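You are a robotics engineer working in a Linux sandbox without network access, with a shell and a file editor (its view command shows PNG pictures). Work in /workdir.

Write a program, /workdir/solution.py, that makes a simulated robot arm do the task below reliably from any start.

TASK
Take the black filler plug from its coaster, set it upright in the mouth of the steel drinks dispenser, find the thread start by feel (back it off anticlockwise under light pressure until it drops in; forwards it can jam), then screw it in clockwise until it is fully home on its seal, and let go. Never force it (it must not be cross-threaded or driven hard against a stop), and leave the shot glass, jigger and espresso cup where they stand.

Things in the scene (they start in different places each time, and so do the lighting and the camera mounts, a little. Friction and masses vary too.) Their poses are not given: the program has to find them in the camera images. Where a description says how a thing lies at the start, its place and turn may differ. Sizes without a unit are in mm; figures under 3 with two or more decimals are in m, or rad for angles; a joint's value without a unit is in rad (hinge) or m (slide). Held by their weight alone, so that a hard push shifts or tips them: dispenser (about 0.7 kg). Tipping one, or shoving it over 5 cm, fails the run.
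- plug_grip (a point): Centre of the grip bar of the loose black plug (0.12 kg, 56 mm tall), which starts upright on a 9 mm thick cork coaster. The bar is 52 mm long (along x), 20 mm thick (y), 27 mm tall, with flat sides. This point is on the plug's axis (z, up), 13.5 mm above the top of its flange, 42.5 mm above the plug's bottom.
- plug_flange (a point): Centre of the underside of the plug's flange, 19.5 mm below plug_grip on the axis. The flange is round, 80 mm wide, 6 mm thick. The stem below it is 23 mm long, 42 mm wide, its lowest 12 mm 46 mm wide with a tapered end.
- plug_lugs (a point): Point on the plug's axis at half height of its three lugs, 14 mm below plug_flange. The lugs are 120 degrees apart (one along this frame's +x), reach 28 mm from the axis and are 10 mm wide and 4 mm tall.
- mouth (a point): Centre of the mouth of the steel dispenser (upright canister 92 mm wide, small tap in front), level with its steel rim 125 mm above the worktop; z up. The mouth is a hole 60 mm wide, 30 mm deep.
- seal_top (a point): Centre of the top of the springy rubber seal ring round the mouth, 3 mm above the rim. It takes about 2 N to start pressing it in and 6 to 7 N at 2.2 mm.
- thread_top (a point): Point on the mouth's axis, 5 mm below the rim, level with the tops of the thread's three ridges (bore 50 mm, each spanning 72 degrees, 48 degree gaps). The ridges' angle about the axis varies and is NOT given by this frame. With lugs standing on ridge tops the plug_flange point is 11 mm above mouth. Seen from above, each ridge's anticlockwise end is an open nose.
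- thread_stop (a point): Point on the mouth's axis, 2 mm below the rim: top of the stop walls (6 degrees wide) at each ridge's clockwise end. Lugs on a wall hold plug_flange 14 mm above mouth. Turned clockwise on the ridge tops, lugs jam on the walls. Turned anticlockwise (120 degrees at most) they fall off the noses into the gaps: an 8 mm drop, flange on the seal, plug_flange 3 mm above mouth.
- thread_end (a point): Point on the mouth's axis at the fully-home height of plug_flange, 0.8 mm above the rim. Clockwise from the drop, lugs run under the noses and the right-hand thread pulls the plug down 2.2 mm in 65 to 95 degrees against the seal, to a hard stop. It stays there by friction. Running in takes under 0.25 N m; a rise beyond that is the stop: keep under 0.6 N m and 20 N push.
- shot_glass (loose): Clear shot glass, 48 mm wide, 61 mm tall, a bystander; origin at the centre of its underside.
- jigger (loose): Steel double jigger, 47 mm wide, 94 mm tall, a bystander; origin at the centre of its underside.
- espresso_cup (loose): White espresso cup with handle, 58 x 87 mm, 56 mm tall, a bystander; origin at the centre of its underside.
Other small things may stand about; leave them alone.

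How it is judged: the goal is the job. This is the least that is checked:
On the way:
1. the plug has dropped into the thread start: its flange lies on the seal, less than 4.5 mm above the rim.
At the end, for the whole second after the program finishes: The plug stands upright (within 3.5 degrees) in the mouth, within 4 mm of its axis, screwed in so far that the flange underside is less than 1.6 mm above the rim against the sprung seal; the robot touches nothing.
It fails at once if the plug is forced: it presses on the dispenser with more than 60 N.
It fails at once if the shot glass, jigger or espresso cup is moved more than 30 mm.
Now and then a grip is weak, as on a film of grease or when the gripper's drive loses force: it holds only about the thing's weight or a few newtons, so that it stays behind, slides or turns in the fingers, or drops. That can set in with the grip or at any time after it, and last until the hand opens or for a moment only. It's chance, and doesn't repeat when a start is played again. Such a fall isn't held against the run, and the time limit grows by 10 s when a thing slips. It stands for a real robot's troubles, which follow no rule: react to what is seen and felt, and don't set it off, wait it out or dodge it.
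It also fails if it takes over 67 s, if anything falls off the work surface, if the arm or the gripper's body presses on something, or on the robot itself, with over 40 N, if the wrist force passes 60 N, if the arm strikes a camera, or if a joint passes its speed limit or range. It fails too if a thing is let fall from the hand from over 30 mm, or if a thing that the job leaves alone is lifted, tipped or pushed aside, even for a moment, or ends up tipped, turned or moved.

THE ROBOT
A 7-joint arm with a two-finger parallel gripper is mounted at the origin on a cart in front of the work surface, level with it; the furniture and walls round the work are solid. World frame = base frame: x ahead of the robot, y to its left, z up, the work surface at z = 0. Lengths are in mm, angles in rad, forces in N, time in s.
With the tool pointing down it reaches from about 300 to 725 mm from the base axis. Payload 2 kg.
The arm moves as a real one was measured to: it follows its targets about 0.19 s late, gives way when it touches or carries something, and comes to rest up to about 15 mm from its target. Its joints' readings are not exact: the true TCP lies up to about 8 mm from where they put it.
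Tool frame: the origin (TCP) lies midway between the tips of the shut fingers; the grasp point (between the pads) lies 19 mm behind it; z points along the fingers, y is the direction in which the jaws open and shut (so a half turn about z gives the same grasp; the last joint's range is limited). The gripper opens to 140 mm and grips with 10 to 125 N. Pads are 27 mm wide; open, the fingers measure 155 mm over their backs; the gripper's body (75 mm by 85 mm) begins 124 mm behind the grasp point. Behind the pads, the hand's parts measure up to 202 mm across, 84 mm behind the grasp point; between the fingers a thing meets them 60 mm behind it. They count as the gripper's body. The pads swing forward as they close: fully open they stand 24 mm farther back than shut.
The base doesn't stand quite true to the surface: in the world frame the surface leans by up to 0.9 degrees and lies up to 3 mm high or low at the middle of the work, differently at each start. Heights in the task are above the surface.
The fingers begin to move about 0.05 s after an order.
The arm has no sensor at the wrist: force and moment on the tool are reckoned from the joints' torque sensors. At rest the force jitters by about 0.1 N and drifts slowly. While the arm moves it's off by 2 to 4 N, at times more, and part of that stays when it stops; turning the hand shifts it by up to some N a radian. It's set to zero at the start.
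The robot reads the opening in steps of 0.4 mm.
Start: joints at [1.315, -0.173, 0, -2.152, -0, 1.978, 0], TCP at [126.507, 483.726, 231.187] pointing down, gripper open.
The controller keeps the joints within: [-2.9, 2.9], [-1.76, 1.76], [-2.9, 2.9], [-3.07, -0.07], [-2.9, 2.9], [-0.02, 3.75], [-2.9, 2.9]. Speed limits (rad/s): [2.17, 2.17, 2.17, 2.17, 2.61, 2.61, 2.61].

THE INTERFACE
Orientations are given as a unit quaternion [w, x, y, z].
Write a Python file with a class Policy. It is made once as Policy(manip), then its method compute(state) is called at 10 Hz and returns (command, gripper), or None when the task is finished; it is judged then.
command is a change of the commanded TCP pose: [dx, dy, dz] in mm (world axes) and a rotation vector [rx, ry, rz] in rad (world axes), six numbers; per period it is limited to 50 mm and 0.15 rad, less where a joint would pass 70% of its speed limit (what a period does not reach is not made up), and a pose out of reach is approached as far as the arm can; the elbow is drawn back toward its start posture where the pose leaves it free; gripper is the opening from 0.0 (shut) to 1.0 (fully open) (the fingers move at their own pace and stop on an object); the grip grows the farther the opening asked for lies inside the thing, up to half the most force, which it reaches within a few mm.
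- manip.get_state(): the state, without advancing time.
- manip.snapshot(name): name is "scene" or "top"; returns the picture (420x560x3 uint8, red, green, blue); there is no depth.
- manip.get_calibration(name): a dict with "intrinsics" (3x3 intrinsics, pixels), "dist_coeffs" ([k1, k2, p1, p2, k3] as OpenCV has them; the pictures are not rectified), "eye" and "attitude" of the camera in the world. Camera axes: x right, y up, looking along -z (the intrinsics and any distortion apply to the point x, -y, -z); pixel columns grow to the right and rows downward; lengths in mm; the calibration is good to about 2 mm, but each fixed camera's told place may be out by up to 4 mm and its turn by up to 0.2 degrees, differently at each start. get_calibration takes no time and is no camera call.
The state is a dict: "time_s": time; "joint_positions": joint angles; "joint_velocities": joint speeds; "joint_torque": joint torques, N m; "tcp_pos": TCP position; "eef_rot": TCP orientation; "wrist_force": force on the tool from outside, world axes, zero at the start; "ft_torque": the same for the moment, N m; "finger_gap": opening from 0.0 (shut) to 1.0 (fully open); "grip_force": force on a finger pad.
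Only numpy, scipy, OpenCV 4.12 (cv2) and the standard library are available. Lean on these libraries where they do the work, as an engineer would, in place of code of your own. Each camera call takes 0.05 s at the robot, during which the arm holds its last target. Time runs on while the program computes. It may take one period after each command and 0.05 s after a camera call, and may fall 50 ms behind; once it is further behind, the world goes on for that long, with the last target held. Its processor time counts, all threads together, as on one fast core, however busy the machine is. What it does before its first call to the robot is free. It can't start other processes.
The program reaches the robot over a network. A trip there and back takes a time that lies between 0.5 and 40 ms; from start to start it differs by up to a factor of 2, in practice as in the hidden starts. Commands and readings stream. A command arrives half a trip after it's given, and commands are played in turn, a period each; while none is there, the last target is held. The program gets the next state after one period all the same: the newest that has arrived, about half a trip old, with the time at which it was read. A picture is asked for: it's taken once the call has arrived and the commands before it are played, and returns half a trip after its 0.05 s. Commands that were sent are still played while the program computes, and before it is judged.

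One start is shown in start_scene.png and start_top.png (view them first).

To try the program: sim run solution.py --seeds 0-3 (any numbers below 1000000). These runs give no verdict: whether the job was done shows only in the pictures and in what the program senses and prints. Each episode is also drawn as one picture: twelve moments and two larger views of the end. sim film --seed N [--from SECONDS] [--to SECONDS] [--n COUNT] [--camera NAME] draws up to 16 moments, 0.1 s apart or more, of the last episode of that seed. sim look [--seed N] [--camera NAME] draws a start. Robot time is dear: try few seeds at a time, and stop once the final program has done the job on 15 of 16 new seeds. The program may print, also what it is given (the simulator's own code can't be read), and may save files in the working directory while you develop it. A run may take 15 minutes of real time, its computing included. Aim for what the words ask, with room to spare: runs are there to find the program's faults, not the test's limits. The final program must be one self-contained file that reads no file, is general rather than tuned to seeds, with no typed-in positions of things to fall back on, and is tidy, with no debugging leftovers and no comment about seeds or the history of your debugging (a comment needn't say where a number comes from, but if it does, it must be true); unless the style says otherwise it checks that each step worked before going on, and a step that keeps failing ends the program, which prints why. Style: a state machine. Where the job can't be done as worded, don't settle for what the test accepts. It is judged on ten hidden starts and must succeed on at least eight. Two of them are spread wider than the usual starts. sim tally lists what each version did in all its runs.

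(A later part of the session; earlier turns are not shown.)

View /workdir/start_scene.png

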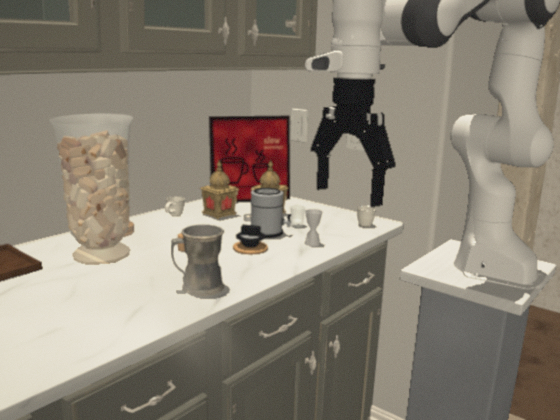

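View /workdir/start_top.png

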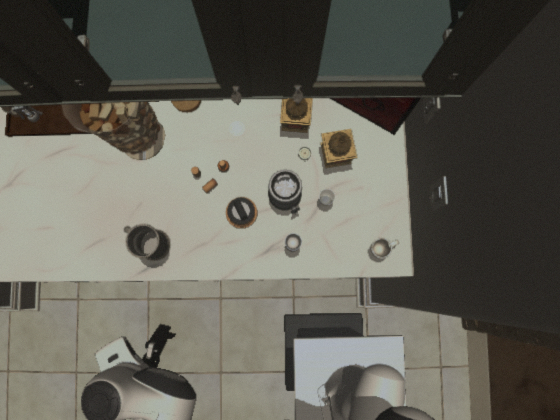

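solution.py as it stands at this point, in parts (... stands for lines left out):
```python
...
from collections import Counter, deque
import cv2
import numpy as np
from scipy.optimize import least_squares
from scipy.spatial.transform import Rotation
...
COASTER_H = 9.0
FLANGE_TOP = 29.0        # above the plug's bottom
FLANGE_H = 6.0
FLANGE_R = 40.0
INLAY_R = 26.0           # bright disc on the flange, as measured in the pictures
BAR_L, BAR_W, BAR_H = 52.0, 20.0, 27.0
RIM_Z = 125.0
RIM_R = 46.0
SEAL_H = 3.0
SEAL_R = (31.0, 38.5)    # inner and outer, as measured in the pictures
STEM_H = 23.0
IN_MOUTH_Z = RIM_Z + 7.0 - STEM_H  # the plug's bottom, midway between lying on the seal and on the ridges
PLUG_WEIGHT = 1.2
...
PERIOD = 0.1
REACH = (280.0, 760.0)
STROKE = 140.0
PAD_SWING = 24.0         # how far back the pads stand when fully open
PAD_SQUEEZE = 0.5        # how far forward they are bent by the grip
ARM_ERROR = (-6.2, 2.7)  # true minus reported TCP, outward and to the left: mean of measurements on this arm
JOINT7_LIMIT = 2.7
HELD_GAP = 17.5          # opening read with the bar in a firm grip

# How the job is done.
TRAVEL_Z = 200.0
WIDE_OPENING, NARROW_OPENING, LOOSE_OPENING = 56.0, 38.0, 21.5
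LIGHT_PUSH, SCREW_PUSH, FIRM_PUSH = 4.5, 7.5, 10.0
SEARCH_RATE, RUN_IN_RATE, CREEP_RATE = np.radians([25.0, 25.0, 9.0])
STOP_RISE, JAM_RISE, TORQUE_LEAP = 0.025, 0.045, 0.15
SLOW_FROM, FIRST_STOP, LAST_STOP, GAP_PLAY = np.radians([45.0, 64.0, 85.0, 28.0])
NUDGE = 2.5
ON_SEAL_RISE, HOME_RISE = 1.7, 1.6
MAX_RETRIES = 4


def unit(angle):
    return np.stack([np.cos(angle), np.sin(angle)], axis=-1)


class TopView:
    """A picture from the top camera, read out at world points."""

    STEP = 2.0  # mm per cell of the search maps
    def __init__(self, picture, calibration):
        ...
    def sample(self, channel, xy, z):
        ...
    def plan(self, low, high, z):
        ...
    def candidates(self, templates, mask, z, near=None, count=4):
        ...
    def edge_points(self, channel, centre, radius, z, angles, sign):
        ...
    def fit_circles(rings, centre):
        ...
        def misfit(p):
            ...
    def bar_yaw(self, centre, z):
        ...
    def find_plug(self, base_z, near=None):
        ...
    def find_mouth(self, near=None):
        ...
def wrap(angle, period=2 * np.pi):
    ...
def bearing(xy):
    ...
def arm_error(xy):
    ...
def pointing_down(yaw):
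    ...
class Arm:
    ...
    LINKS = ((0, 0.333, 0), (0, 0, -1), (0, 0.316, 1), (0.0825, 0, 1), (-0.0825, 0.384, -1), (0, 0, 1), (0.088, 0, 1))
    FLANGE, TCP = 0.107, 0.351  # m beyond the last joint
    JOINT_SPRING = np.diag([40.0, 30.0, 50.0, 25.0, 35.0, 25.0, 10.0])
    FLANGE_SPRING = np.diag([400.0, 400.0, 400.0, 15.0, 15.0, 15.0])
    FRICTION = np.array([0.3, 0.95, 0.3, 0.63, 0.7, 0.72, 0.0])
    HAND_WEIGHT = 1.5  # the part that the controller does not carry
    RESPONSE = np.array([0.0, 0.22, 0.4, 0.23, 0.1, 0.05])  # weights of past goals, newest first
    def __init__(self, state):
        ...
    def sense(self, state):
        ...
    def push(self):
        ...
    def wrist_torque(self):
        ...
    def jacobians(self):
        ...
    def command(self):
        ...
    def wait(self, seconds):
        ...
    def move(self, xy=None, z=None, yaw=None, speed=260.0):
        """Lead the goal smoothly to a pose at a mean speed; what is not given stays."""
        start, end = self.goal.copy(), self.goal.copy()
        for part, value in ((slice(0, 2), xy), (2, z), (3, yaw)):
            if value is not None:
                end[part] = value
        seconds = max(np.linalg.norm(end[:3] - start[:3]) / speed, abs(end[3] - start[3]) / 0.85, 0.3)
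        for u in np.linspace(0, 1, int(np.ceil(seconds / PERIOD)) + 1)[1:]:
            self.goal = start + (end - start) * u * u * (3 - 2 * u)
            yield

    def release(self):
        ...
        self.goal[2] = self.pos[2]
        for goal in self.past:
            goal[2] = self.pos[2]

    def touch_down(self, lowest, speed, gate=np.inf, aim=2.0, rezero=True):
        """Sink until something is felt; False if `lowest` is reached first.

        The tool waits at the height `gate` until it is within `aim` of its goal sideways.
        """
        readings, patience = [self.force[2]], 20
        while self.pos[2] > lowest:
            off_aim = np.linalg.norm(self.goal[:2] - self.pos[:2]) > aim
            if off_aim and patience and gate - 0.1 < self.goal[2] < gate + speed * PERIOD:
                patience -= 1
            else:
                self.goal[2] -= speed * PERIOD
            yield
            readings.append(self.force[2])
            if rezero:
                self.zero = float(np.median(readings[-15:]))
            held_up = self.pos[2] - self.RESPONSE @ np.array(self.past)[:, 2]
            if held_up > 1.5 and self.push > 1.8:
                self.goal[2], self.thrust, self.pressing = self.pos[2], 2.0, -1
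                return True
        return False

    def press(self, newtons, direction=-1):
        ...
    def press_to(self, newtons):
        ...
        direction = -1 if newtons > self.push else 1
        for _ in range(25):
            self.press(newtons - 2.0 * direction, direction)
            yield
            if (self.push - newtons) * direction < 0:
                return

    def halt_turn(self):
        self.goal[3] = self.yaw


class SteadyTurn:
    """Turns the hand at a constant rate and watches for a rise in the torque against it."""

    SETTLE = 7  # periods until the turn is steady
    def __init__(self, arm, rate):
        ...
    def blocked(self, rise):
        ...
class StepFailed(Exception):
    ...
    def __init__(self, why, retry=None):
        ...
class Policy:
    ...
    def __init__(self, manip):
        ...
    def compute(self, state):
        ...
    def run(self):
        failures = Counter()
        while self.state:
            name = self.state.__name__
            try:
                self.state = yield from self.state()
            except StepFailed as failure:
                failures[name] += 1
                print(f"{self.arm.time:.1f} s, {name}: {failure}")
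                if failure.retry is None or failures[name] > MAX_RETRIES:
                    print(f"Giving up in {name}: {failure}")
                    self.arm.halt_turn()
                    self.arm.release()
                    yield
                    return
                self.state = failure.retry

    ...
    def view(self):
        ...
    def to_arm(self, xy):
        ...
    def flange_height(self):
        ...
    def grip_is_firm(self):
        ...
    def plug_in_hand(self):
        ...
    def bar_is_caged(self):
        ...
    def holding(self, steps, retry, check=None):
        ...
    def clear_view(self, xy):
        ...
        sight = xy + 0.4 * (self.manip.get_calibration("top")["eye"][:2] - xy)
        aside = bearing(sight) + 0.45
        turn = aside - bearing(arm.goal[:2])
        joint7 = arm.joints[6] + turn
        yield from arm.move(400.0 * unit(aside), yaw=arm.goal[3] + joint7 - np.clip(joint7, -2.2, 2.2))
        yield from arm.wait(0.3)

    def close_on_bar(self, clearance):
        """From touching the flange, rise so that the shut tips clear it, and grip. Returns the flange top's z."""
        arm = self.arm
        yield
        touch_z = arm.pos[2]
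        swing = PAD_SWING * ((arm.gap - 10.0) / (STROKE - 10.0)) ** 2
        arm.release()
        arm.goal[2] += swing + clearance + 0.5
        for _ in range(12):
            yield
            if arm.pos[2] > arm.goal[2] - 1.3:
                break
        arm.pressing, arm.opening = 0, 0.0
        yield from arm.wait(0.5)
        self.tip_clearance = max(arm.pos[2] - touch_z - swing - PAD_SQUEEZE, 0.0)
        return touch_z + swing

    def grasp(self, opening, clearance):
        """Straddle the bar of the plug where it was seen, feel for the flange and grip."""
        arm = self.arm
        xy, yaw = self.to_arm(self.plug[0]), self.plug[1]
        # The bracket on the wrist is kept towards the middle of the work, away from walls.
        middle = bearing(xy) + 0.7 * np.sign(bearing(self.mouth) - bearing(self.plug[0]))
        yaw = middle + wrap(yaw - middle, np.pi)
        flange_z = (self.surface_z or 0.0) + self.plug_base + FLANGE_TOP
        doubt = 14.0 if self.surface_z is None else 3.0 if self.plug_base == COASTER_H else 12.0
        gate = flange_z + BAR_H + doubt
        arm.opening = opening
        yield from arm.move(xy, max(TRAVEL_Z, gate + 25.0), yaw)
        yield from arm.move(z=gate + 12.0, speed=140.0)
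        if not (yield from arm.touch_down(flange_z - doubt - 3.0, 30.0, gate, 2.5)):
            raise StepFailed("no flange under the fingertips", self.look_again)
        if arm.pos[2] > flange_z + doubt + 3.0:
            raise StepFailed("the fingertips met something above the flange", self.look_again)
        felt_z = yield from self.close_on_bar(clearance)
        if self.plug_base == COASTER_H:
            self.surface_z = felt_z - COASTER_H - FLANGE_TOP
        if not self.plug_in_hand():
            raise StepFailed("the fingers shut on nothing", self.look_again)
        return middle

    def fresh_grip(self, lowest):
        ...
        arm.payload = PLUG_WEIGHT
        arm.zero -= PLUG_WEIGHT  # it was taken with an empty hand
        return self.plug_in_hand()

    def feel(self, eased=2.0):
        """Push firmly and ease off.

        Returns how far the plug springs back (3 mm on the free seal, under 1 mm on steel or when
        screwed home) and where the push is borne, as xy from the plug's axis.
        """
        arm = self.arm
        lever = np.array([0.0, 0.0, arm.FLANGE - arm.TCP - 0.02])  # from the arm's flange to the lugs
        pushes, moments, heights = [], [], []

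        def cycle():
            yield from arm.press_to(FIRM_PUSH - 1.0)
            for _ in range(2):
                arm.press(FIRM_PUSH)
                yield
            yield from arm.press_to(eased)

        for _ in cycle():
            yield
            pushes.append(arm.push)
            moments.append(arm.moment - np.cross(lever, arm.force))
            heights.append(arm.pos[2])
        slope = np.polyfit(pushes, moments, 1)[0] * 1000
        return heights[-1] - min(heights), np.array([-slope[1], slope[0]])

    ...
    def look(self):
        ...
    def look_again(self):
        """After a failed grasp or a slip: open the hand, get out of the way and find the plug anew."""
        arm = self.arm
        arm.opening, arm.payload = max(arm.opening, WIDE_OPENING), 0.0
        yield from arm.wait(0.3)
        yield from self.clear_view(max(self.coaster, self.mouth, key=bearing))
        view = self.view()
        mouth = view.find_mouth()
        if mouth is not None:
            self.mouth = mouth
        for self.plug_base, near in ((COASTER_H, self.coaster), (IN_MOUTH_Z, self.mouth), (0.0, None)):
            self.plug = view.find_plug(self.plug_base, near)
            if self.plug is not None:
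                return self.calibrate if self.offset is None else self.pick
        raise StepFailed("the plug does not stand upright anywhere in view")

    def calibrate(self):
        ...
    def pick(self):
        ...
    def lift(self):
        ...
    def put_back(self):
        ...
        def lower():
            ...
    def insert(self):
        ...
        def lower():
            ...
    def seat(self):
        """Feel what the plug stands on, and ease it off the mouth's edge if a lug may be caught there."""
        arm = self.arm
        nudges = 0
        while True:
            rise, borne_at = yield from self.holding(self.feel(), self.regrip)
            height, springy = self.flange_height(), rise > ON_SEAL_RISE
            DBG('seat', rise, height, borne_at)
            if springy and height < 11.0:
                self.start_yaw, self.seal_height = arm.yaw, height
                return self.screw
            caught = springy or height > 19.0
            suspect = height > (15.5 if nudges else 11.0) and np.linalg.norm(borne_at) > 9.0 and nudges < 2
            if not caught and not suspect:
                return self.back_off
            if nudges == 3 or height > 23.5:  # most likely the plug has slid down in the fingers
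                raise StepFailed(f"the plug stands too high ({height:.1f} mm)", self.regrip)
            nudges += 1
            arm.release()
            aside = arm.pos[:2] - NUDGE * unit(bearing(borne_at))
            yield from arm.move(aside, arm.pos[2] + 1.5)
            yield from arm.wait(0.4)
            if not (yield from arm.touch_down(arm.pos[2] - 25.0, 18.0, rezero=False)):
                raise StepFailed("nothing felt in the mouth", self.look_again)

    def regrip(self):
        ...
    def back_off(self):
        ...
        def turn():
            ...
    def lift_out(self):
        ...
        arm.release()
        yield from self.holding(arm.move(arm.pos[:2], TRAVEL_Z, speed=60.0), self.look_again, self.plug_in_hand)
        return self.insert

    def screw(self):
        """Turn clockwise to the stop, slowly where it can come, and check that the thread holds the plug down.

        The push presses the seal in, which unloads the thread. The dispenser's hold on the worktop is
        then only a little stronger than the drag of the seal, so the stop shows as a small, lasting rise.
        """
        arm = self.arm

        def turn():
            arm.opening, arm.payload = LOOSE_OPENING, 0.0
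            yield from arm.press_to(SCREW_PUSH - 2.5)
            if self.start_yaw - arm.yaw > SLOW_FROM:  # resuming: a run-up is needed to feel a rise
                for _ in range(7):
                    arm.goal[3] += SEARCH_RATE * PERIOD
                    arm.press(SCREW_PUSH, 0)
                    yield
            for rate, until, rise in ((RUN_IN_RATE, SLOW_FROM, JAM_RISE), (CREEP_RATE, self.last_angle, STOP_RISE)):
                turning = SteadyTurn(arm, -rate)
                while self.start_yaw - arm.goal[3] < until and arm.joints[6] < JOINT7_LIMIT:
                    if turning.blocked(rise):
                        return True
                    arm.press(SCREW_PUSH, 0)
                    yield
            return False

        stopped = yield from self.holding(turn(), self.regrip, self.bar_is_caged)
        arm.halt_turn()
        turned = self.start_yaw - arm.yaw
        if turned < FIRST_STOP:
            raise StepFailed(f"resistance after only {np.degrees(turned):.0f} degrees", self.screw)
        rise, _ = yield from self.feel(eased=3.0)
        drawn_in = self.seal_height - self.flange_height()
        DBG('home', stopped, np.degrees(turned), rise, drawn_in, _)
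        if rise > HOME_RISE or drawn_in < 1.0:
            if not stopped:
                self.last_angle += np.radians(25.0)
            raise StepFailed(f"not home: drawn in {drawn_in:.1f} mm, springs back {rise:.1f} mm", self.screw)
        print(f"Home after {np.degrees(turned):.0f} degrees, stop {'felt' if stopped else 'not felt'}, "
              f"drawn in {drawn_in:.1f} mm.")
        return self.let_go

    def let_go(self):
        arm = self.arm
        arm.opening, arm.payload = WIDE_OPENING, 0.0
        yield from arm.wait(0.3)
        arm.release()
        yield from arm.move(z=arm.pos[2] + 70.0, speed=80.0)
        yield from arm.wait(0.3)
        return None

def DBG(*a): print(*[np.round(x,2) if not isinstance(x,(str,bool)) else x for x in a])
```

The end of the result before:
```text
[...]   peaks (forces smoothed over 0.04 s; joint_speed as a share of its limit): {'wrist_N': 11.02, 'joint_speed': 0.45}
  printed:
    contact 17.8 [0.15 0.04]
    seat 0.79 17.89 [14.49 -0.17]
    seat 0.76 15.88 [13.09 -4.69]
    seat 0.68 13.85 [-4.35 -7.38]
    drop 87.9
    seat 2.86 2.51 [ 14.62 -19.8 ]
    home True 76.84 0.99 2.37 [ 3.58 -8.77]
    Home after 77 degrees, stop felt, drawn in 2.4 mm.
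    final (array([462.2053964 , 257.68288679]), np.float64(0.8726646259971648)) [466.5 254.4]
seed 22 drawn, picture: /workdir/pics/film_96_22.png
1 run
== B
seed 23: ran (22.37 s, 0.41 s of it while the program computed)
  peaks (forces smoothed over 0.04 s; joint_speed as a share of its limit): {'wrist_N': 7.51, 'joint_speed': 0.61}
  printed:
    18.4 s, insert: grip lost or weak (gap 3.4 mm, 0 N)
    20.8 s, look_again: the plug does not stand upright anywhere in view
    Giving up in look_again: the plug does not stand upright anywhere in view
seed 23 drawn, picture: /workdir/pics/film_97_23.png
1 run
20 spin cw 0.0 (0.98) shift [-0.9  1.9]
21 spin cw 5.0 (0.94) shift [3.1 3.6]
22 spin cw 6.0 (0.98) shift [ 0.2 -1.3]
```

```bash
cd /workdir; python3 - <<'E'
import pickle,numpy as np,cv2
v=pickle.load(open('logs/23.pkl.im','rb'))
im=lambda d:np.dstack([d['blue'],(d['blue']+d['red'])/2,d['red']])[120:300,150:420]
cv2.imwrite('z.png',cv2.resize(np.hstack([im(v[0]),im(v[-1])]),None,fx=3.5,fy=3.5,interpolation=cv2.INTER_CUBIC).clip(0,255).astype(np.uint8))
E
```

View /workdir/z.png

View /workdir/pics/film_97_23.png

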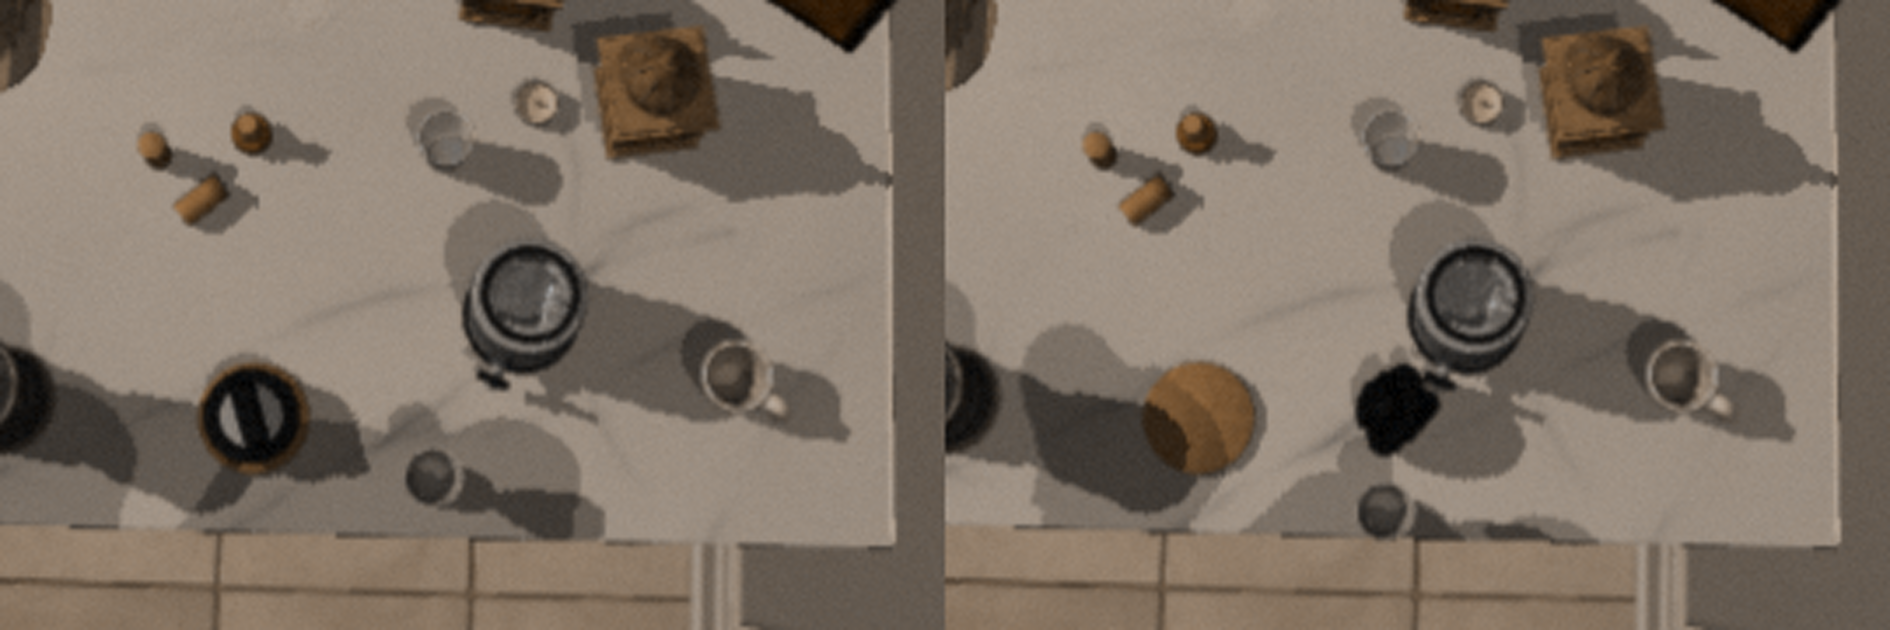

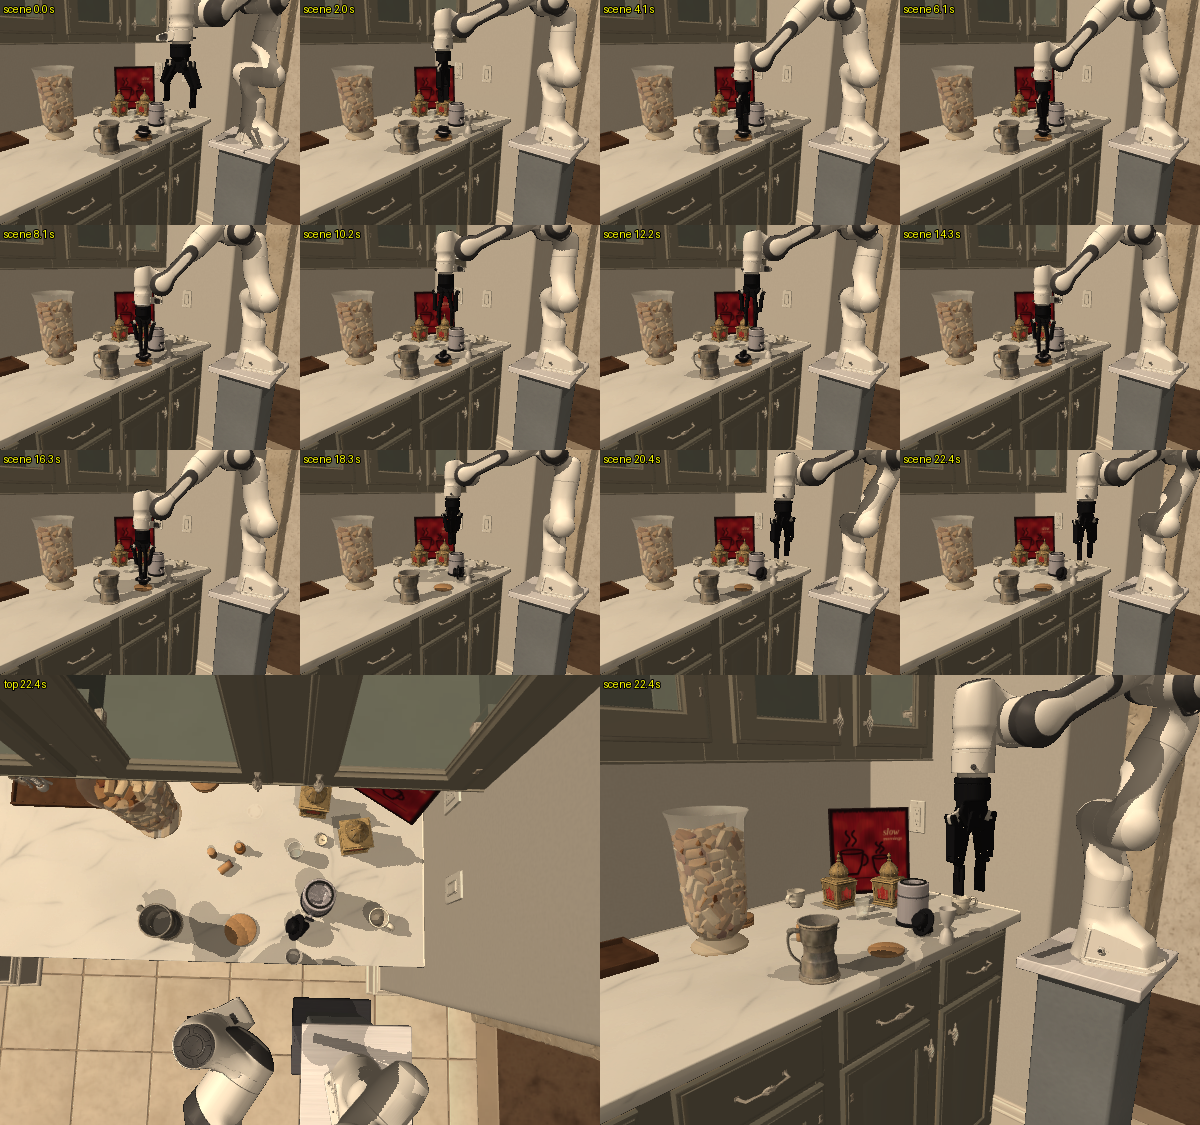

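```bash
cd /workdir; python3 - <<'E'
exec(open('/workdir/ed.py').read())
s='\n'.join(l for l in s.split('\n') if not l.strip().startswith(('DBG(','def DBG'))).rstrip()+'\n'
rep('''        seconds = max(np.linalg.norm(end[:3] - start[:3]) / speed, abs(end[3] - start[3]) / 0.85, 0.3)
''','''        turn, swing = end[3] - start[3], bearing(end) - bearing(start)
        seconds = max(np.linalg.norm(end[:3] - start[:3]) / speed, abs(turn) / 0.85, abs(turn - swing) / 0.95, 0.3)
''')
rep('''        yaw = middle + wrap(yaw - middle, np.pi)
''','''        preferred = middle + np.clip(arm.yaw - middle, -0.15, 0.15)
        yaw = preferred + wrap(yaw - preferred, np.pi)
''')
rep('''        # The bracket on the wrist is kept towards the middle of the work, away from walls.
''','''        # Of the two ways to grip, take the one that keeps the wrist's handle towards the dispenser, off the walls.
''')
rep('''                    self.arm.release()
                    yield
                    return
''','''                    if self.arm.pressing is not None:  # the plug stands on something: leave it there
                        yield from self.withdraw()
                    return
''')
rep('''raise StepFailed("the plug does not stand upright anywhere in view")''','''raise StepFailed("the plug does not stand upright anywhere in view", self.look_again)''')
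rep('''    def close_on_bar(''','''    def withdraw(self):
        """Open the hand and rise clear of the plug; False, and no rise, if the fingers do not open."""
        arm = self.arm
        arm.opening, arm.payload = WIDE_OPENING, 0.0
        yield from arm.wait(0.4)
        if arm.gap < NARROW_OPENING:
            return False
        arm.release()
        yield from arm.move(z=arm.pos[2] + 70.0, speed=80.0)
        yield from arm.wait(0.3)
        return True

    def close_on_bar(''')
s=s[:s.index("    def let_go")]+'''    def let_go(self):
        """Leave the plug and end."""
        if not (yield from self.withdraw()):
            raise StepFailed("the fingers did not open", self.let_go)
        return None
'''
rep('''f"drawn in {drawn_in:.1f} mm.")''','''f"drawn in {drawn_in:.1f} mm, springs back {rise:.1f} mm.")''')
between("# How the job is done.","\n\ndef unit",'''# How the job is done.
TRAVEL_Z = 200.0
WIDE_OPENING, NARROW_OPENING, LOOSE_OPENING = 56.0, 38.0, 21.5
LIGHT_PUSH, SCREW_PUSH, FIRM_PUSH = 4.5, 7.5, 10.0
SEARCH_RATE, RUN_IN_RATE, CREEP_RATE = np.radians([25.0, 25.0, 9.0])
SLOW_FROM, FIRST_STOP, LAST_STOP = np.radians([45.0, 64.0, 85.0])  # clockwise from lying on the seal
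GAP_PLAY = np.radians(28.0)            # free turn of the lugs in their gaps
STOP_RISE, JAM_RISE = 0.025, 0.045     # lasting rise in torque that ends a slow turn and a quick one
TORQUE_LEAP = 0.15                     # rise that ends any turn at once
ON_SEAL_SPRING, HOME_SPRING = 1.7, 1.6  # least spring-back on the free seal, most when home
NUDGE = 2.5
MAX_RETRIES = 4
''')
s=s.replace("ON_SEAL_RISE","ON_SEAL_SPRING").replace("HOME_RISE","HOME_SPRING")
rep('''        The push presses the seal in, which unloads the thread. The dispenser's hold on the worktop is
        then only a little stronger than the drag of the seal, so the stop shows as a small, lasting rise.
''','''        The fingers only cage the bar while their tips press on the flange, so that the plug lies flat on
        the seal and cannot bind. The push unloads the thread. The dispenser's hold on the worktop is only
        a little stronger than the drag of the seal, so the stop shows as a small, lasting rise in torque.
''')
rep("(3 mm on the free seal, under 1 mm on steel or when\n        screwed home)","(about 3 mm on the free seal, 1 mm on steel or\n        when screwed home)")
rep("    def halt_turn(self):\n","    def halt_turn(self):\n        \"\"\"Cancel the part of the turn that the hand has yet to catch up with.\"\"\"\n")
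rep("        The tool waits at the height `gate` until it is within `aim` of its goal sideways.\n","        The tool waits at the height `gate`, 2 s at most, to come within `aim` of its goal sideways.\n        The push is zeroed on the way if `rezero` is set.\n")
save()
E
sed -n '1,60p;185,800p' solution.py; awk 'length>120' solution.py
```

```text
"""Screw the filler plug into the drinks dispenser.

The top camera finds the plug and the mouth. A quarter turn of the plug on its coaster and a second
look give the offset between that camera and the arm. Heights, the thread start and the stop are
found by feel. Lengths are in mm, angles in rad, forces in N and torques in N m.
"""
from collections import Counter, deque

import cv2
import numpy as np
from scipy.optimize import least_squares
from scipy.spatial.transform import Rotation

# Sizes of the things, mm.
COASTER_H = 9.0
FLANGE_TOP = 29.0        # above the plug's bottom
FLANGE_H = 6.0
FLANGE_R = 40.0
INLAY_R = 26.0           # bright disc on the flange, as measured in the pictures
BAR_L, BAR_W, BAR_H = 52.0, 20.0, 27.0
RIM_Z = 125.0
RIM_R = 46.0
SEAL_H = 3.0
SEAL_R = (31.0, 38.5)    # inner and outer, as measured in the pictures
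STEM_H = 23.0
IN_MOUTH_Z = RIM_Z + 7.0 - STEM_H  # the plug's bottom, midway between lying on the seal and on the ridges
PLUG_WEIGHT = 1.2

# The robot.
PERIOD = 0.1
REACH = (280.0, 760.0)
STROKE = 140.0
PAD_SWING = 24.0         # how far back the pads stand when fully open
PAD_SQUEEZE = 0.5        # how far forward they are bent by the grip
ARM_ERROR = (-6.2, 2.7)  # true minus reported TCP, outward and to the left: mean of measurements on this arm
JOINT7_LIMIT = 2.7
HELD_GAP = 17.5          # opening read with the bar in a firm grip

# How the job is done.
TRAVEL_Z = 200.0
WIDE_OPENING, NARROW_OPENING, LOOSE_OPENING = 56.0, 38.0, 21.5
LIGHT_PUSH, SCREW_PUSH, FIRM_PUSH = 4.5, 7.5, 10.0
SEARCH_RATE, RUN_IN_RATE, CREEP_RATE = np.radians([25.0, 25.0, 9.0])
SLOW_FROM, FIRST_STOP, LAST_STOP = np.radians([45.0, 64.0, 85.0])  # clockwise from lying on the seal
GAP_PLAY = np.radians(28.0)            # free turn of the lugs in their gaps
STOP_RISE, JAM_RISE = 0.025, 0.045     # lasting rise in torque that ends a slow turn and a quick one
TORQUE_LEAP = 0.15                     # rise that ends any turn at once
ON_SEAL_SPRING, HOME_SPRING = 1.7, 1.6  # least spring-back on the free seal, most when home
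NUDGE = 2.5
MAX_RETRIES = 4


def unit(angle):
    return np.stack([np.cos(angle), np.sin(angle)], axis=-1)


class TopView:
    """A picture from the top camera, read out at world points."""

    STEP = 2.0  # mm per cell of the search maps
        angles = np.radians(np.arange(0, 360, 4))
        for centre, score in self.candidates([template], (r > 24) & (r < RIM_R), z, near):
            if score < 0.5:
                break
            for _ in range(2):
                ring = self.edge_points(self.blue, centre, SEAL_R[1], z, angles, 1)
                if len(ring) < 40:
                    break
                centre, radii, inliers = self.fit_circles([ring], centre)
            else:
                if inliers > 60 and abs(radii[0] - SEAL_R[1]) < 1.5:
                    return centre
        return None


def wrap(angle, period=2 * np.pi):
    return (angle + period / 2) % period - period / 2


def bearing(xy):
    return np.arctan2(xy[1], xy[0])


def arm_error(xy):
    """The part of the arm's position error that is the same at every start; it turns with the base."""
    return ARM_ERROR[0] * unit(bearing(xy)) + ARM_ERROR[1] * unit(bearing(xy) + np.pi / 2)


def pointing_down(yaw):
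    return Rotation.from_euler("xz", [np.pi, yaw])


class Arm:
    """Makes the soft, late and sticky arm follow a goal (x, y, z, yaw) with the tool pointing down.

    The arm acts as a spring between its target and its pose. The target is therefore set off from
    the goal by the stretch that gives the joint torques needed for friction, load and push.
    """

    # Modified DH rows: a (m), d (m), twist (quarter turns).
    LINKS = ((0, 0.333, 0), (0, 0, -1), (0, 0.316, 1), (0.0825, 0, 1), (-0.0825, 0.384, -1), (0, 0, 1), (0.088, 0, 1))
    FLANGE, TCP = 0.107, 0.351  # m beyond the last joint
    JOINT_SPRING = np.diag([40.0, 30.0, 50.0, 25.0, 35.0, 25.0, 10.0])
    FLANGE_SPRING = np.diag([400.0, 400.0, 400.0, 15.0, 15.0, 15.0])
    FRICTION = np.array([0.3, 0.95, 0.3, 0.63, 0.7, 0.72, 0.0])
    HAND_WEIGHT = 1.5  # the part that the controller does not carry
    RESPONSE = np.array([0.0, 0.22, 0.4, 0.23, 0.1, 0.05])  # weights of past goals, newest first

    def __init__(self, state):
        self.yaw = 0.0
        self.sense(state)
        self.goal = np.append(self.pos, self.yaw)
        self.past = deque([self.goal.copy()] * len(self.RESPONSE), len(self.RESPONSE))
        self.sent_pos, self.sent_rot = self.pos.copy(), self.rot
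        self.sent = deque([(self.sent_pos, self.sent_rot)] * len(self.RESPONSE), len(self.RESPONSE))
        self.opening = STROKE
        self.payload = 0.0
        self.slide = np.zeros(7)  # share of each joint's friction that is made up for, signed
        self.trim = np.zeros(7)   # integral torque for what the model misses
        self.pressing = None      # None: position control; else the tool gives way, -1 sinking, 0 staying, 1 rising
        self.thrust = 0.0         # downward force asked for
        self.zero = 0.0           # vertical force read in free air

    def sense(self, state):
        self.time = state["time_s"]
        self.joints = np.array(state["joint_positions"], float)
        self.pos = np.array(state["tcp_pos"], float)
        self.rot = Rotation.from_quat(state["eef_rot"], scalar_first=True)
        self.yaw += wrap(bearing(self.rot.apply([1.0, 0.0, 0.0])) - self.yaw)
        self.force = np.array(state["wrist_force"], float)
        self.moment = np.array(state["ft_torque"], float)  # about the flange
        self.gap = state["finger_gap"] * STROKE
        self.grip = state["grip_force"]
        self.jacobian, at_flange = self.jacobians()
        self.spring = self.JOINT_SPRING + at_flange.T @ self.FLANGE_SPRING @ at_flange
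        self.to_joints = np.linalg.pinv(self.jacobian)

    @property
    def push(self):
        return self.force[2] - self.zero

    def wrist_torque(self):
        """Clockwise torque of the last joint, from how far the hand trails its target.

        The reported moment drifts by tenths of a N m as the hand turns; this does not.
        """
        behind = [np.append((pos - self.pos) / 1000, (rot * self.rot.inv()).as_rotvec()) for pos, rot in self.sent]
        return self.spring[6] @ self.to_joints @ (self.RESPONSE @ np.array(behind))

    def jacobians(self):
        """Jacobians at the TCP and at the flange, in m and rad."""
        rot, origin, axes, origins = np.eye(3), np.zeros(3), [], []
        for (a, d, twist), angle in zip(self.LINKS, self.joints):
            origin = origin + a * rot[:, 0]
            rot = rot @ Rotation.from_euler("XZ", [twist * np.pi / 2, angle]).as_matrix()
            origin = origin + d * rot[:, 2]
            axes.append(rot[:, 2])
            origins.append(origin)
        return [np.hstack([np.cross(axes, origin + length * rot[:, 2] - np.array(origins)), axes]).T
                for length in (self.TCP, self.FLANGE)]

    def command(self):
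        """This period's order to the robot."""
        if self.pressing is not None:
            self.slide = np.clip(0.5 * self.slide + self.pressing * self.to_joints[:, 2], -1, 1)
        else:
            expected = self.RESPONSE @ np.array(self.past)
            tilt = np.cross(self.rot.apply([0.0, 0.0, 1.0]), [0.0, 0.0, -1.0])
            error = self.to_joints @ np.append((expected[:3] - self.pos) / 1000, tilt)
            step = self.to_joints[:, :3] @ (self.goal[:3] - self.past[0][:3]) / 1000
            self.slide = np.clip(0.5 * self.slide + (4 * step + error) / 0.004, -1, 1)
            if np.linalg.norm(np.ptp(np.array(self.past)[:, :3], axis=0)) < 25.0:
                self.trim = np.clip(self.trim + np.clip(0.15 * self.spring @ error, -0.1, 0.1), -0.7, 0.7)
                self.trim[6] = 0.0
        self.past.appendleft(self.goal.copy())

        lift = self.HAND_WEIGHT + self.payload - self.thrust
        torque = self.FRICTION * self.slide + self.trim + self.jacobian[2] * lift
        stretch = self.jacobian @ np.linalg.solve(self.spring, torque)
        shift = self.goal[:3] + 1000 * stretch[:3] - self.sent_pos
        shift *= 48.0 / max(48.0, np.linalg.norm(shift))
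        wanted = Rotation.from_rotvec([stretch[3], stretch[4], 0.0]) * pointing_down(self.goal[3])
        turn = (wanted * self.sent_rot.inv()).as_rotvec()
        turn *= 0.14 / max(0.14, np.linalg.norm(turn))
        self.sent_pos, self.sent_rot = self.sent_pos + shift, Rotation.from_rotvec(turn) * self.sent_rot
        self.sent.appendleft((self.sent_pos, self.sent_rot))
        return np.append(shift, turn), self.opening / STROKE

    def wait(self, seconds):
        for _ in range(round(seconds / PERIOD)):
            yield

    def move(self, xy=None, z=None, yaw=None, speed=260.0):
        """Lead the goal smoothly to a pose at a mean speed; what is not given stays."""
        start, end = self.goal.copy(), self.goal.copy()
        for part, value in ((slice(0, 2), xy), (2, z), (3, yaw)):
            if value is not None:
                end[part] = value
        turn, swing = end[3] - start[3], bearing(end) - bearing(start)
        seconds = max(np.linalg.norm(end[:3] - start[:3]) / speed, abs(turn) / 0.85, abs(turn - swing) / 0.95, 0.3)
        for u in np.linspace(0, 1, int(np.ceil(seconds / PERIOD)) + 1)[1:]:
            self.goal = start + (end - start) * u * u * (3 - 2 * u)
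            yield

    def release(self):
        """Back to position control, from the height the tool is at."""
        self.pressing, self.thrust = None, 0.0
        self.goal[2] = self.pos[2]
        for goal in self.past:
            goal[2] = self.pos[2]

    def touch_down(self, lowest, speed, gate=np.inf, aim=2.0, rezero=True):
        """Sink until something is felt; False if `lowest` is reached first.

        The tool waits at the height `gate`, 2 s at most, to come within `aim` of its goal sideways.
        The push is zeroed on the way if `rezero` is set.
        """
        readings, patience = [self.force[2]], 20
        while self.pos[2] > lowest:
            off_aim = np.linalg.norm(self.goal[:2] - self.pos[:2]) > aim
            if off_aim and patience and gate - 0.1 < self.goal[2] < gate + speed * PERIOD:
                patience -= 1
            else:
                self.goal[2] -= speed * PERIOD
            yield
            readings.append(self.force[2])
            if rezero:
                self.zero = float(np.median(readings[-15:]))
            held_up = self.pos[2] - self.RESPONSE @ np.array(self.past)[:, 2]
            if held_up > 1.5 and self.push > 1.8:
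                self.goal[2], self.thrust, self.pressing = self.pos[2], 2.0, -1
                return True
        return False

    def press(self, newtons, direction=-1):
        """One period of force control along the vertical."""
        self.pressing = direction
        falling = self.goal[2] - self.pos[2] > 1.5
        self.goal[2] = self.pos[2]
        self.thrust += np.clip(0.28 * (newtons - self.push), -2.0, 2.0)
        self.thrust = np.clip(self.thrust, -10.0, 4.0 if falling else max(newtons + 5.0, 8.0))

    def press_to(self, newtons):
        """Raise or lower the push until it passes `newtons`."""
        direction = -1 if newtons > self.push else 1
        for _ in range(25):
            self.press(newtons - 2.0 * direction, direction)
            yield
            if (self.push - newtons) * direction < 0:
                return

    def halt_turn(self):
        """Cancel the part of the turn that the hand has yet to catch up with."""
        self.goal[3] = self.yaw


class SteadyTurn:
    """Turns the hand at a constant rate and watches for a rise in the torque against it."""

    SETTLE = 7  # periods until the turn is steady

    def __init__(self, arm, rate):
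        self.arm, self.rate, self.torques = arm, rate, []

    def blocked(self, rise):
        """Turn on for one period; True once the torque has levelled off `rise` higher, or has leapt."""
        self.arm.goal[3] += self.rate * PERIOD
        self.torques.append(-np.sign(self.rate) * self.arm.wrist_torque())
        steady = np.array(self.torques[self.SETTLE:])
        if len(steady) < 7:
            return False
        recent = steady[-4:] - np.percentile(steady[-30:-4], 30)
        return (recent.min() > rise and recent[-1] - recent[-3] < 0.008) or recent[-1] > TORQUE_LEAP


class StepFailed(Exception):
    """A step did not work; `retry` is the state to go on with, or None if nothing can be done."""

    def __init__(self, why, retry=None):
        super().__init__(why)
        self.retry = retry


class Policy:
    """State machine. Each state is a generator that yields once per period and returns the next state."""

    def __init__(self, manip):
        self.manip = manip
        self.arm = Arm(manip.get_state())
        self.mouth = None       # xy as the camera sees it
        self.coaster = None     # xy as the camera sees it
        self.plug = None        # (xy, bar yaw) as the camera sees it
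        self.plug_base = COASTER_H
        self.offset = None      # camera xy minus arm xy, beyond arm_error
        self.surface_z = None   # the work surface as the arm feels it
        self.tip_clearance = 0.0
        self.along = 0.0        # the plug's offset from the hand's axis, along the bar
        self.start_yaw = None   # hand yaw with the plug lying on the seal
        self.seal_height = None
        self.last_angle = LAST_STOP + GAP_PLAY  # the stop comes within this turn from start_yaw
        self.state = self.look
        self.steps = self.run()

    def compute(self, state):
        self.arm.sense(state)
        try:
            next(self.steps)
        except StopIteration:
            return None
        return self.arm.command()

    def run(self):
        failures = Counter()
        while self.state:
            name = self.state.__name__
            try:
                self.state = yield from self.state()
            except StepFailed as failure:
                failures[name] += 1
                print(f"{self.arm.time:.1f} s, {name}: {failure}")
                if failure.retry is None or failures[name] > MAX_RETRIES:
                    print(f"Giving up in {name}: {failure}")
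                    self.arm.halt_turn()
                    if self.arm.pressing is not None:  # the plug stands on something: leave it there
                        yield from self.withdraw()
                    return
                self.state = failure.retry

    # Shared moves and checks

    def view(self):
        return TopView(self.manip.snapshot("top"), self.manip.get_calibration("top"))

    def to_arm(self, xy):
        """Where the arm must report its TCP to be over the point that the camera sees at xy."""
        return xy - arm_error(xy) - (0.0 if self.offset is None else self.offset)

    def flange_height(self):
        """Underside of the held plug's flange above the rim; the surface's lean makes it a few mm uncertain."""
< truncated lines 340-359 >
...  if not (check or self.grip_is_firm)():
                self.arm.halt_turn()
                raise StepFailed(f"grip lost or weak (gap {self.arm.gap:.1f} mm, {self.arm.grip:.0f} N)", retry)

    def clear_view(self, xy):
        """Rise, and swing the arm to the left of the camera's line of sight to xy."""
        arm = self.arm
        arm.release()
        yield from arm.move(z=TRAVEL_Z, speed=200.0)
        sight = xy + 0.4 * (self.manip.get_calibration("top")["eye"][:2] - xy)
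        aside = bearing(sight) + 0.45
        turn = aside - bearing(arm.goal[:2])
        joint7 = arm.joints[6] + turn
        yield from arm.move(400.0 * unit(aside), yaw=arm.goal[3] + joint7 - np.clip(joint7, -2.2, 2.2))
        yield from arm.wait(0.3)

    def withdraw(self):
        """Open the hand and rise clear of the plug; False, and no rise, if the fingers do not open."""
        arm = self.arm
        arm.opening, arm.payload = WIDE_OPENING, 0.0
        yield from arm.wait(0.4)
        if arm.gap < NARROW_OPENING:
            return False
        arm.release()
        yield from arm.move(z=arm.pos[2] + 70.0, speed=80.0)
        yield from arm.wait(0.3)
        return True

    def close_on_bar(self, clearance):
        """From touching the flange, rise so that the shut tips clear it, and grip. Returns the flange top's z."""
        arm = self.arm
        yield
        touch_z = arm.pos[2]
        swing = PAD_SWING * ((arm.gap - 10.0) / (STROKE - 10.0)) ** 2
        arm.release()
        arm.goal[2] += swing + clearance + 0.5
        for _ in range(12):
            yield
            if arm.pos[2] > arm.goal[2] - 1.3:
                break
        arm.pressing, arm.opening = 0, 0.0
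        yield from arm.wait(0.5)
        self.tip_clearance = max(arm.pos[2] - touch_z - swing - PAD_SQUEEZE, 0.0)
        return touch_z + swing

    def grasp(self, opening, clearance):
        """Straddle the bar of the plug where it was seen, feel for the flange and grip."""
        arm = self.arm
        xy, yaw = self.to_arm(self.plug[0]), self.plug[1]
        # Of the two ways to grip, take the one that keeps the wrist's handle towards the dispenser, off the walls.
        middle = bearing(xy) + 0.7 * np.sign(bearing(self.mouth) - bearing(self.plug[0]))
        preferred = middle + np.clip(arm.yaw - middle, -0.15, 0.15)
        yaw = preferred + wrap(yaw - preferred, np.pi)
        flange_z = (self.surface_z or 0.0) + self.plug_base + FLANGE_TOP
        doubt = 14.0 if self.surface_z is None else 3.0 if self.plug_base == COASTER_H else 12.0
        gate = flange_z + BAR_H + doubt
        arm.opening = opening
        yield from arm.move(xy, max(TRAVEL_Z, gate + 25.0), yaw)
        yield from arm.move(z=gate + 12.0, speed=140.0)
        if not (yield from arm.touch_down(flange_z - doubt - 3.0, 30.0, gate, 2.5)):
            raise StepFailed("no flange under the fingertips", self.look_again)
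        if arm.pos[2] > flange_z + doubt + 3.0:
            raise StepFailed("the fingertips met something above the flange", self.look_again)
        felt_z = yield from self.close_on_bar(clearance)
        if self.plug_base == COASTER_H:
            self.surface_z = felt_z - COASTER_H - FLANGE_TOP
        if not self.plug_in_hand():
            raise StepFailed("the fingers shut on nothing", self.look_again)
        return middle

    def fresh_grip(self, lowest):
        """Let the standing plug settle between the loosened fingers and grip it anew; False if it is gone."""
        arm = self.arm
        arm.release()
        arm.opening, arm.payload = NARROW_OPENING, 0.0
        yield from arm.move(z=arm.pos[2] + 5.0)
        yield from arm.wait(0.3)
        if not (yield from arm.touch_down(lowest, 20.0)):
            return False
        yield from self.close_on_bar(0.0)
        arm.payload = PLUG_WEIGHT
        arm.zero -= PLUG_WEIGHT  # it was taken with an empty hand
        return self.plug_in_hand()

    def feel(self, eased=2.0):
        """Push firmly and ease off.

        Returns how far the plug springs back (about 3 mm on the free seal, 1 mm on steel or
        when screwed home) and where the push is borne, as xy from the plug's axis.
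        """
        arm = self.arm
        lever = np.array([0.0, 0.0, arm.FLANGE - arm.TCP - 0.02])  # from the arm's flange to the lugs
        pushes, moments, heights = [], [], []

        def cycle():
            yield from arm.press_to(FIRM_PUSH - 1.0)
            for _ in range(2):
                arm.press(FIRM_PUSH)
                yield
            yield from arm.press_to(eased)

        for _ in cycle():
            yield
            pushes.append(arm.push)
            moments.append(arm.moment - np.cross(lever, arm.force))
            heights.append(arm.pos[2])
        slope = np.polyfit(pushes, moments, 1)[0] * 1000
        return heights[-1] - min(heights), np.array([-slope[1], slope[0]])

    # States

    def look(self):
        """Find the plug and the dispenser's mouth."""
        yield
        view = self.view()
        self.plug, self.mouth = view.find_plug(COASTER_H), view.find_mouth()
        if self.plug is None or self.mouth is None:
            raise StepFailed("the plug or the dispenser is not to be seen", self.look)
        self.coaster = self.plug[0]
        return self.calibrate

    def look_again(self):
        """After a failed grasp or a slip: open the hand, get out of the way and find the plug anew."""
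        arm = self.arm
        arm.opening, arm.payload = max(arm.opening, WIDE_OPENING), 0.0
        yield from arm.wait(0.3)
        yield from self.clear_view(max(self.coaster, self.mouth, key=bearing))
        view = self.view()
        mouth = view.find_mouth()
        if mouth is not None:
            self.mouth = mouth
        for self.plug_base, near in ((COASTER_H, self.coaster), (IN_MOUTH_Z, self.mouth), (0.0, None)):
            self.plug = view.find_plug(self.plug_base, near)
            if self.plug is not None:
                return self.calibrate if self.offset is None else self.pick
        raise StepFailed("the plug does not stand upright anywhere in view", self.look_again)

    def calibrate(self):
        """Give the plug a quarter turn where it stands. Where it ends up shows where the hand truly was."""
        arm = self.arm
        middle = yield from self.grasp(WIDE_OPENING, 2.0)
        seen_before, held_at, yaw_before, rest_z = self.plug[0], arm.pos[:2], arm.yaw, arm.pos[2]
        arm.release()
        arm.goal[:2], arm.payload = held_at, PLUG_WEIGHT
        yield from arm.move(z=rest_z + 8.0)
        yield from arm.move(yaw=yaw_before + np.copysign(np.pi / 2, middle - yaw_before))
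        yield from arm.touch_down(rest_z - 3.0, 20.0)
        yield from arm.wait(0.2)
        left_at, yaw_after = arm.pos[:2], arm.yaw
        arm.opening, arm.payload = WIDE_OPENING, 0.0
        yield from arm.wait(0.2)
        yield from self.clear_view(seen_before)
        self.plug = self.view().find_plug(self.plug_base, seen_before)
        if self.plug is None:
            raise StepFailed("the plug is not where it was set down", self.look_again)
        # The pads centre the bar across its width; its offset along them turns with the hand.
        seen_after = self.plug[0]
        along = unit(yaw_before) @ (seen_before - seen_after + left_at - held_at) / (1 - np.cos(yaw_after - yaw_before))
        offset = seen_after - arm_error(seen_after) - left_at - along * unit(yaw_after)
        if abs(wrap(self.plug[1] - yaw_after, np.pi)) > 0.1 or np.linalg.norm(offset) > 18.0:
            raise StepFailed("the plug did not turn with the hand", self.calibrate)
        self.offset = offset
        return self.pick

    def pick(self):
        """Grip the plug on its axis."""
        yield from self.grasp(NARROW_OPENING, 0.0)
        return self.lift

    def lift(self):
        """Raise the plug to travel height, as long as the grip stays firm."""
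        arm = self.arm
        self.along = unit(arm.yaw) @ (self.to_arm(self.plug[0]) - arm.pos[:2])
        arm.release()
        arm.payload = PLUG_WEIGHT
        yield from self.holding(arm.move(z=TRAVEL_Z, speed=150.0), self.put_back)
        return self.insert

    def put_back(self):
        """The grip failed on the way up: if the plug is still in the hand, stand it down and grip it anew."""
        arm = self.arm
        rest_z = self.surface_z + self.plug_base + FLANGE_TOP
        lowest = rest_z - (3.0 if self.plug_base == COASTER_H else 12.0)

        def lower():
            yield from arm.move(z=min(arm.pos[2], rest_z + BAR_H), speed=150.0)
            yield from arm.touch_down(lowest, 30.0)

        yield from self.holding(lower(), self.look_again, self.plug_in_hand)
        if not (yield from self.fresh_grip(lowest)):
            raise StepFailed("the plug is not between the fingers", self.look_again)
        return self.lift

    def insert(self):
        """Carry the plug over and lower it into the mouth until it stands on something."""
        arm = self.arm
        xy = self.to_arm(self.mouth)
        yaw = bearing(xy) + 0.1  # leaves the last joint room for the whole turn either way
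        rim_z = arm.pos[2] - self.flange_height()
        gate = rim_z + STEM_H + SEAL_H + 6.0

        def lower():
            yield from arm.move(xy - self.along * unit(yaw), TRAVEL_Z, yaw, speed=220.0)
            yield from arm.move(z=gate + 14.0, speed=40.0)
            return (yield from arm.touch_down(rim_z - 10.0, 18.0, gate, 1.2))

        if not (yield from self.holding(lower(), self.look_again, self.plug_in_hand)):
            raise StepFailed("nothing felt in the mouth")
        return self.seat

    def seat(self):
        """Feel what the plug stands on, and ease it off the mouth's edge if a lug may be caught there."""
        arm = self.arm
        nudges = 0
        while True:
            rise, borne_at = yield from self.holding(self.feel(), self.regrip)
            height, springy = self.flange_height(), rise > ON_SEAL_SPRING
            if springy and height < 11.0:
                self.start_yaw, self.seal_height = arm.yaw, height
                return self.screw
            caught = springy or height > 19.0
            suspect = height > (15.5 if nudges else 11.0) and np.linalg.norm(borne_at) > 9.0 and nudges < 2
            if not caught and not suspect:
                return self.back_off
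            if nudges == 3 or height > 23.5:  # most likely the plug has slid down in the fingers
                raise StepFailed(f"the plug stands too high ({height:.1f} mm)", self.regrip)
            nudges += 1
            arm.release()
            aside = arm.pos[:2] - NUDGE * unit(bearing(borne_at))
            yield from arm.move(aside, arm.pos[2] + 1.5)
            yield from arm.wait(0.4)
            if not (yield from arm.touch_down(arm.pos[2] - 25.0, 18.0, rezero=False)):
                raise StepFailed("nothing felt in the mouth", self.look_again)

    def regrip(self):
        """Take a fresh grip of the plug in the mouth."""
        if not (yield from self.fresh_grip(self.surface_z + RIM_Z - 4.0)):
            # A plug that may be partly screwed in must not be picked up again.
            raise StepFailed("the plug is not between the fingers", self.look_again if self.start_yaw is None else None)
        return self.seat if self.start_yaw is None else self.screw

    def back_off(self):
        """Turn anticlockwise under light pressure until the lugs fall off the noses."""
        arm = self.arm

        def turn():
            yield from arm.press_to(LIGHT_PUSH - 1.5)
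            first_yaw, first_z = arm.yaw, arm.pos[2]
            turning = SteadyTurn(arm, SEARCH_RATE)
            while arm.pos[2] > first_z - 4.0:
                if turning.blocked(JAM_RISE) or arm.yaw - first_yaw > np.radians(130) or arm.joints[6] < -JOINT7_LIMIT:
                    arm.halt_turn()
                    raise StepFailed("the plug did not drop", self.lift_out)
                arm.press(LIGHT_PUSH)
                yield
            arm.halt_turn()
            self.last_angle = LAST_STOP + GAP_PLAY / 2

        yield from self.holding(turn(), self.regrip)
        return self.seat

    def lift_out(self):
        """Lift the plug clear to set it in afresh; where it stood is the best guess of the mouth."""
        arm = self.arm
        self.mouth = self.mouth + arm.pos[:2] + self.along * unit(arm.yaw) - self.to_arm(self.mouth)
        arm.release()
        yield from self.holding(arm.move(arm.pos[:2], TRAVEL_Z, speed=60.0), self.look_again, self.plug_in_hand)
        return self.insert

    def screw(self):
        """Turn clockwise to the stop, slowly where it can come, and check that the thread holds the plug down.

        The fingers only cage the bar while their tips press on the flange, so that the plug lies flat on
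        the seal and cannot bind. The push unloads the thread. The dispenser's hold on the worktop is only
        a little stronger than the drag of the seal, so the stop shows as a small, lasting rise in torque.
        """
        arm = self.arm

        def turn():
            arm.opening, arm.payload = LOOSE_OPENING, 0.0
            yield from arm.press_to(SCREW_PUSH - 2.5)
            if self.start_yaw - arm.yaw > SLOW_FROM:  # resuming: a run-up is needed to feel a rise
                for _ in range(7):
                    arm.goal[3] += SEARCH_RATE * PERIOD
                    arm.press(SCREW_PUSH, 0)
                    yield
            for rate, until, rise in ((RUN_IN_RATE, SLOW_FROM, JAM_RISE), (CREEP_RATE, self.last_angle, STOP_RISE)):
                turning = SteadyTurn(arm, -rate)
                while self.start_yaw - arm.goal[3] < until and arm.joints[6] < JOINT7_LIMIT:
                    if turning.blocked(rise):
                        return True
                    arm.press(SCREW_PUSH, 0)
                    yield
            return False

        stopped = yield from self.holding(turn(), self.regrip, self.bar_is_caged)
        arm.halt_turn()
        turned = self.start_yaw - arm.yaw
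        if turned < FIRST_STOP:
            raise StepFailed(f"resistance after only {np.degrees(turned):.0f} degrees", self.screw)
        rise, _ = yield from self.feel(eased=3.0)
        drawn_in = self.seal_height - self.flange_height()
        if rise > HOME_SPRING or drawn_in < 1.0:
            if not stopped:
                self.last_angle += np.radians(25.0)
            raise StepFailed(f"not home: drawn in {drawn_in:.1f} mm, springs back {rise:.1f} mm", self.screw)
        print(f"Home after {np.degrees(turned):.0f} degrees, stop {'felt' if stopped else 'not felt'}, "
              f"drawn in {drawn_in:.1f} mm, springs back {rise:.1f} mm.")
        return self.let_go

    def let_go(self):
        """Leave the plug and end."""
        if not (yield from self.withdraw()):
            raise StepFailed("the fingers did not open", self.let_go)
        return None
```

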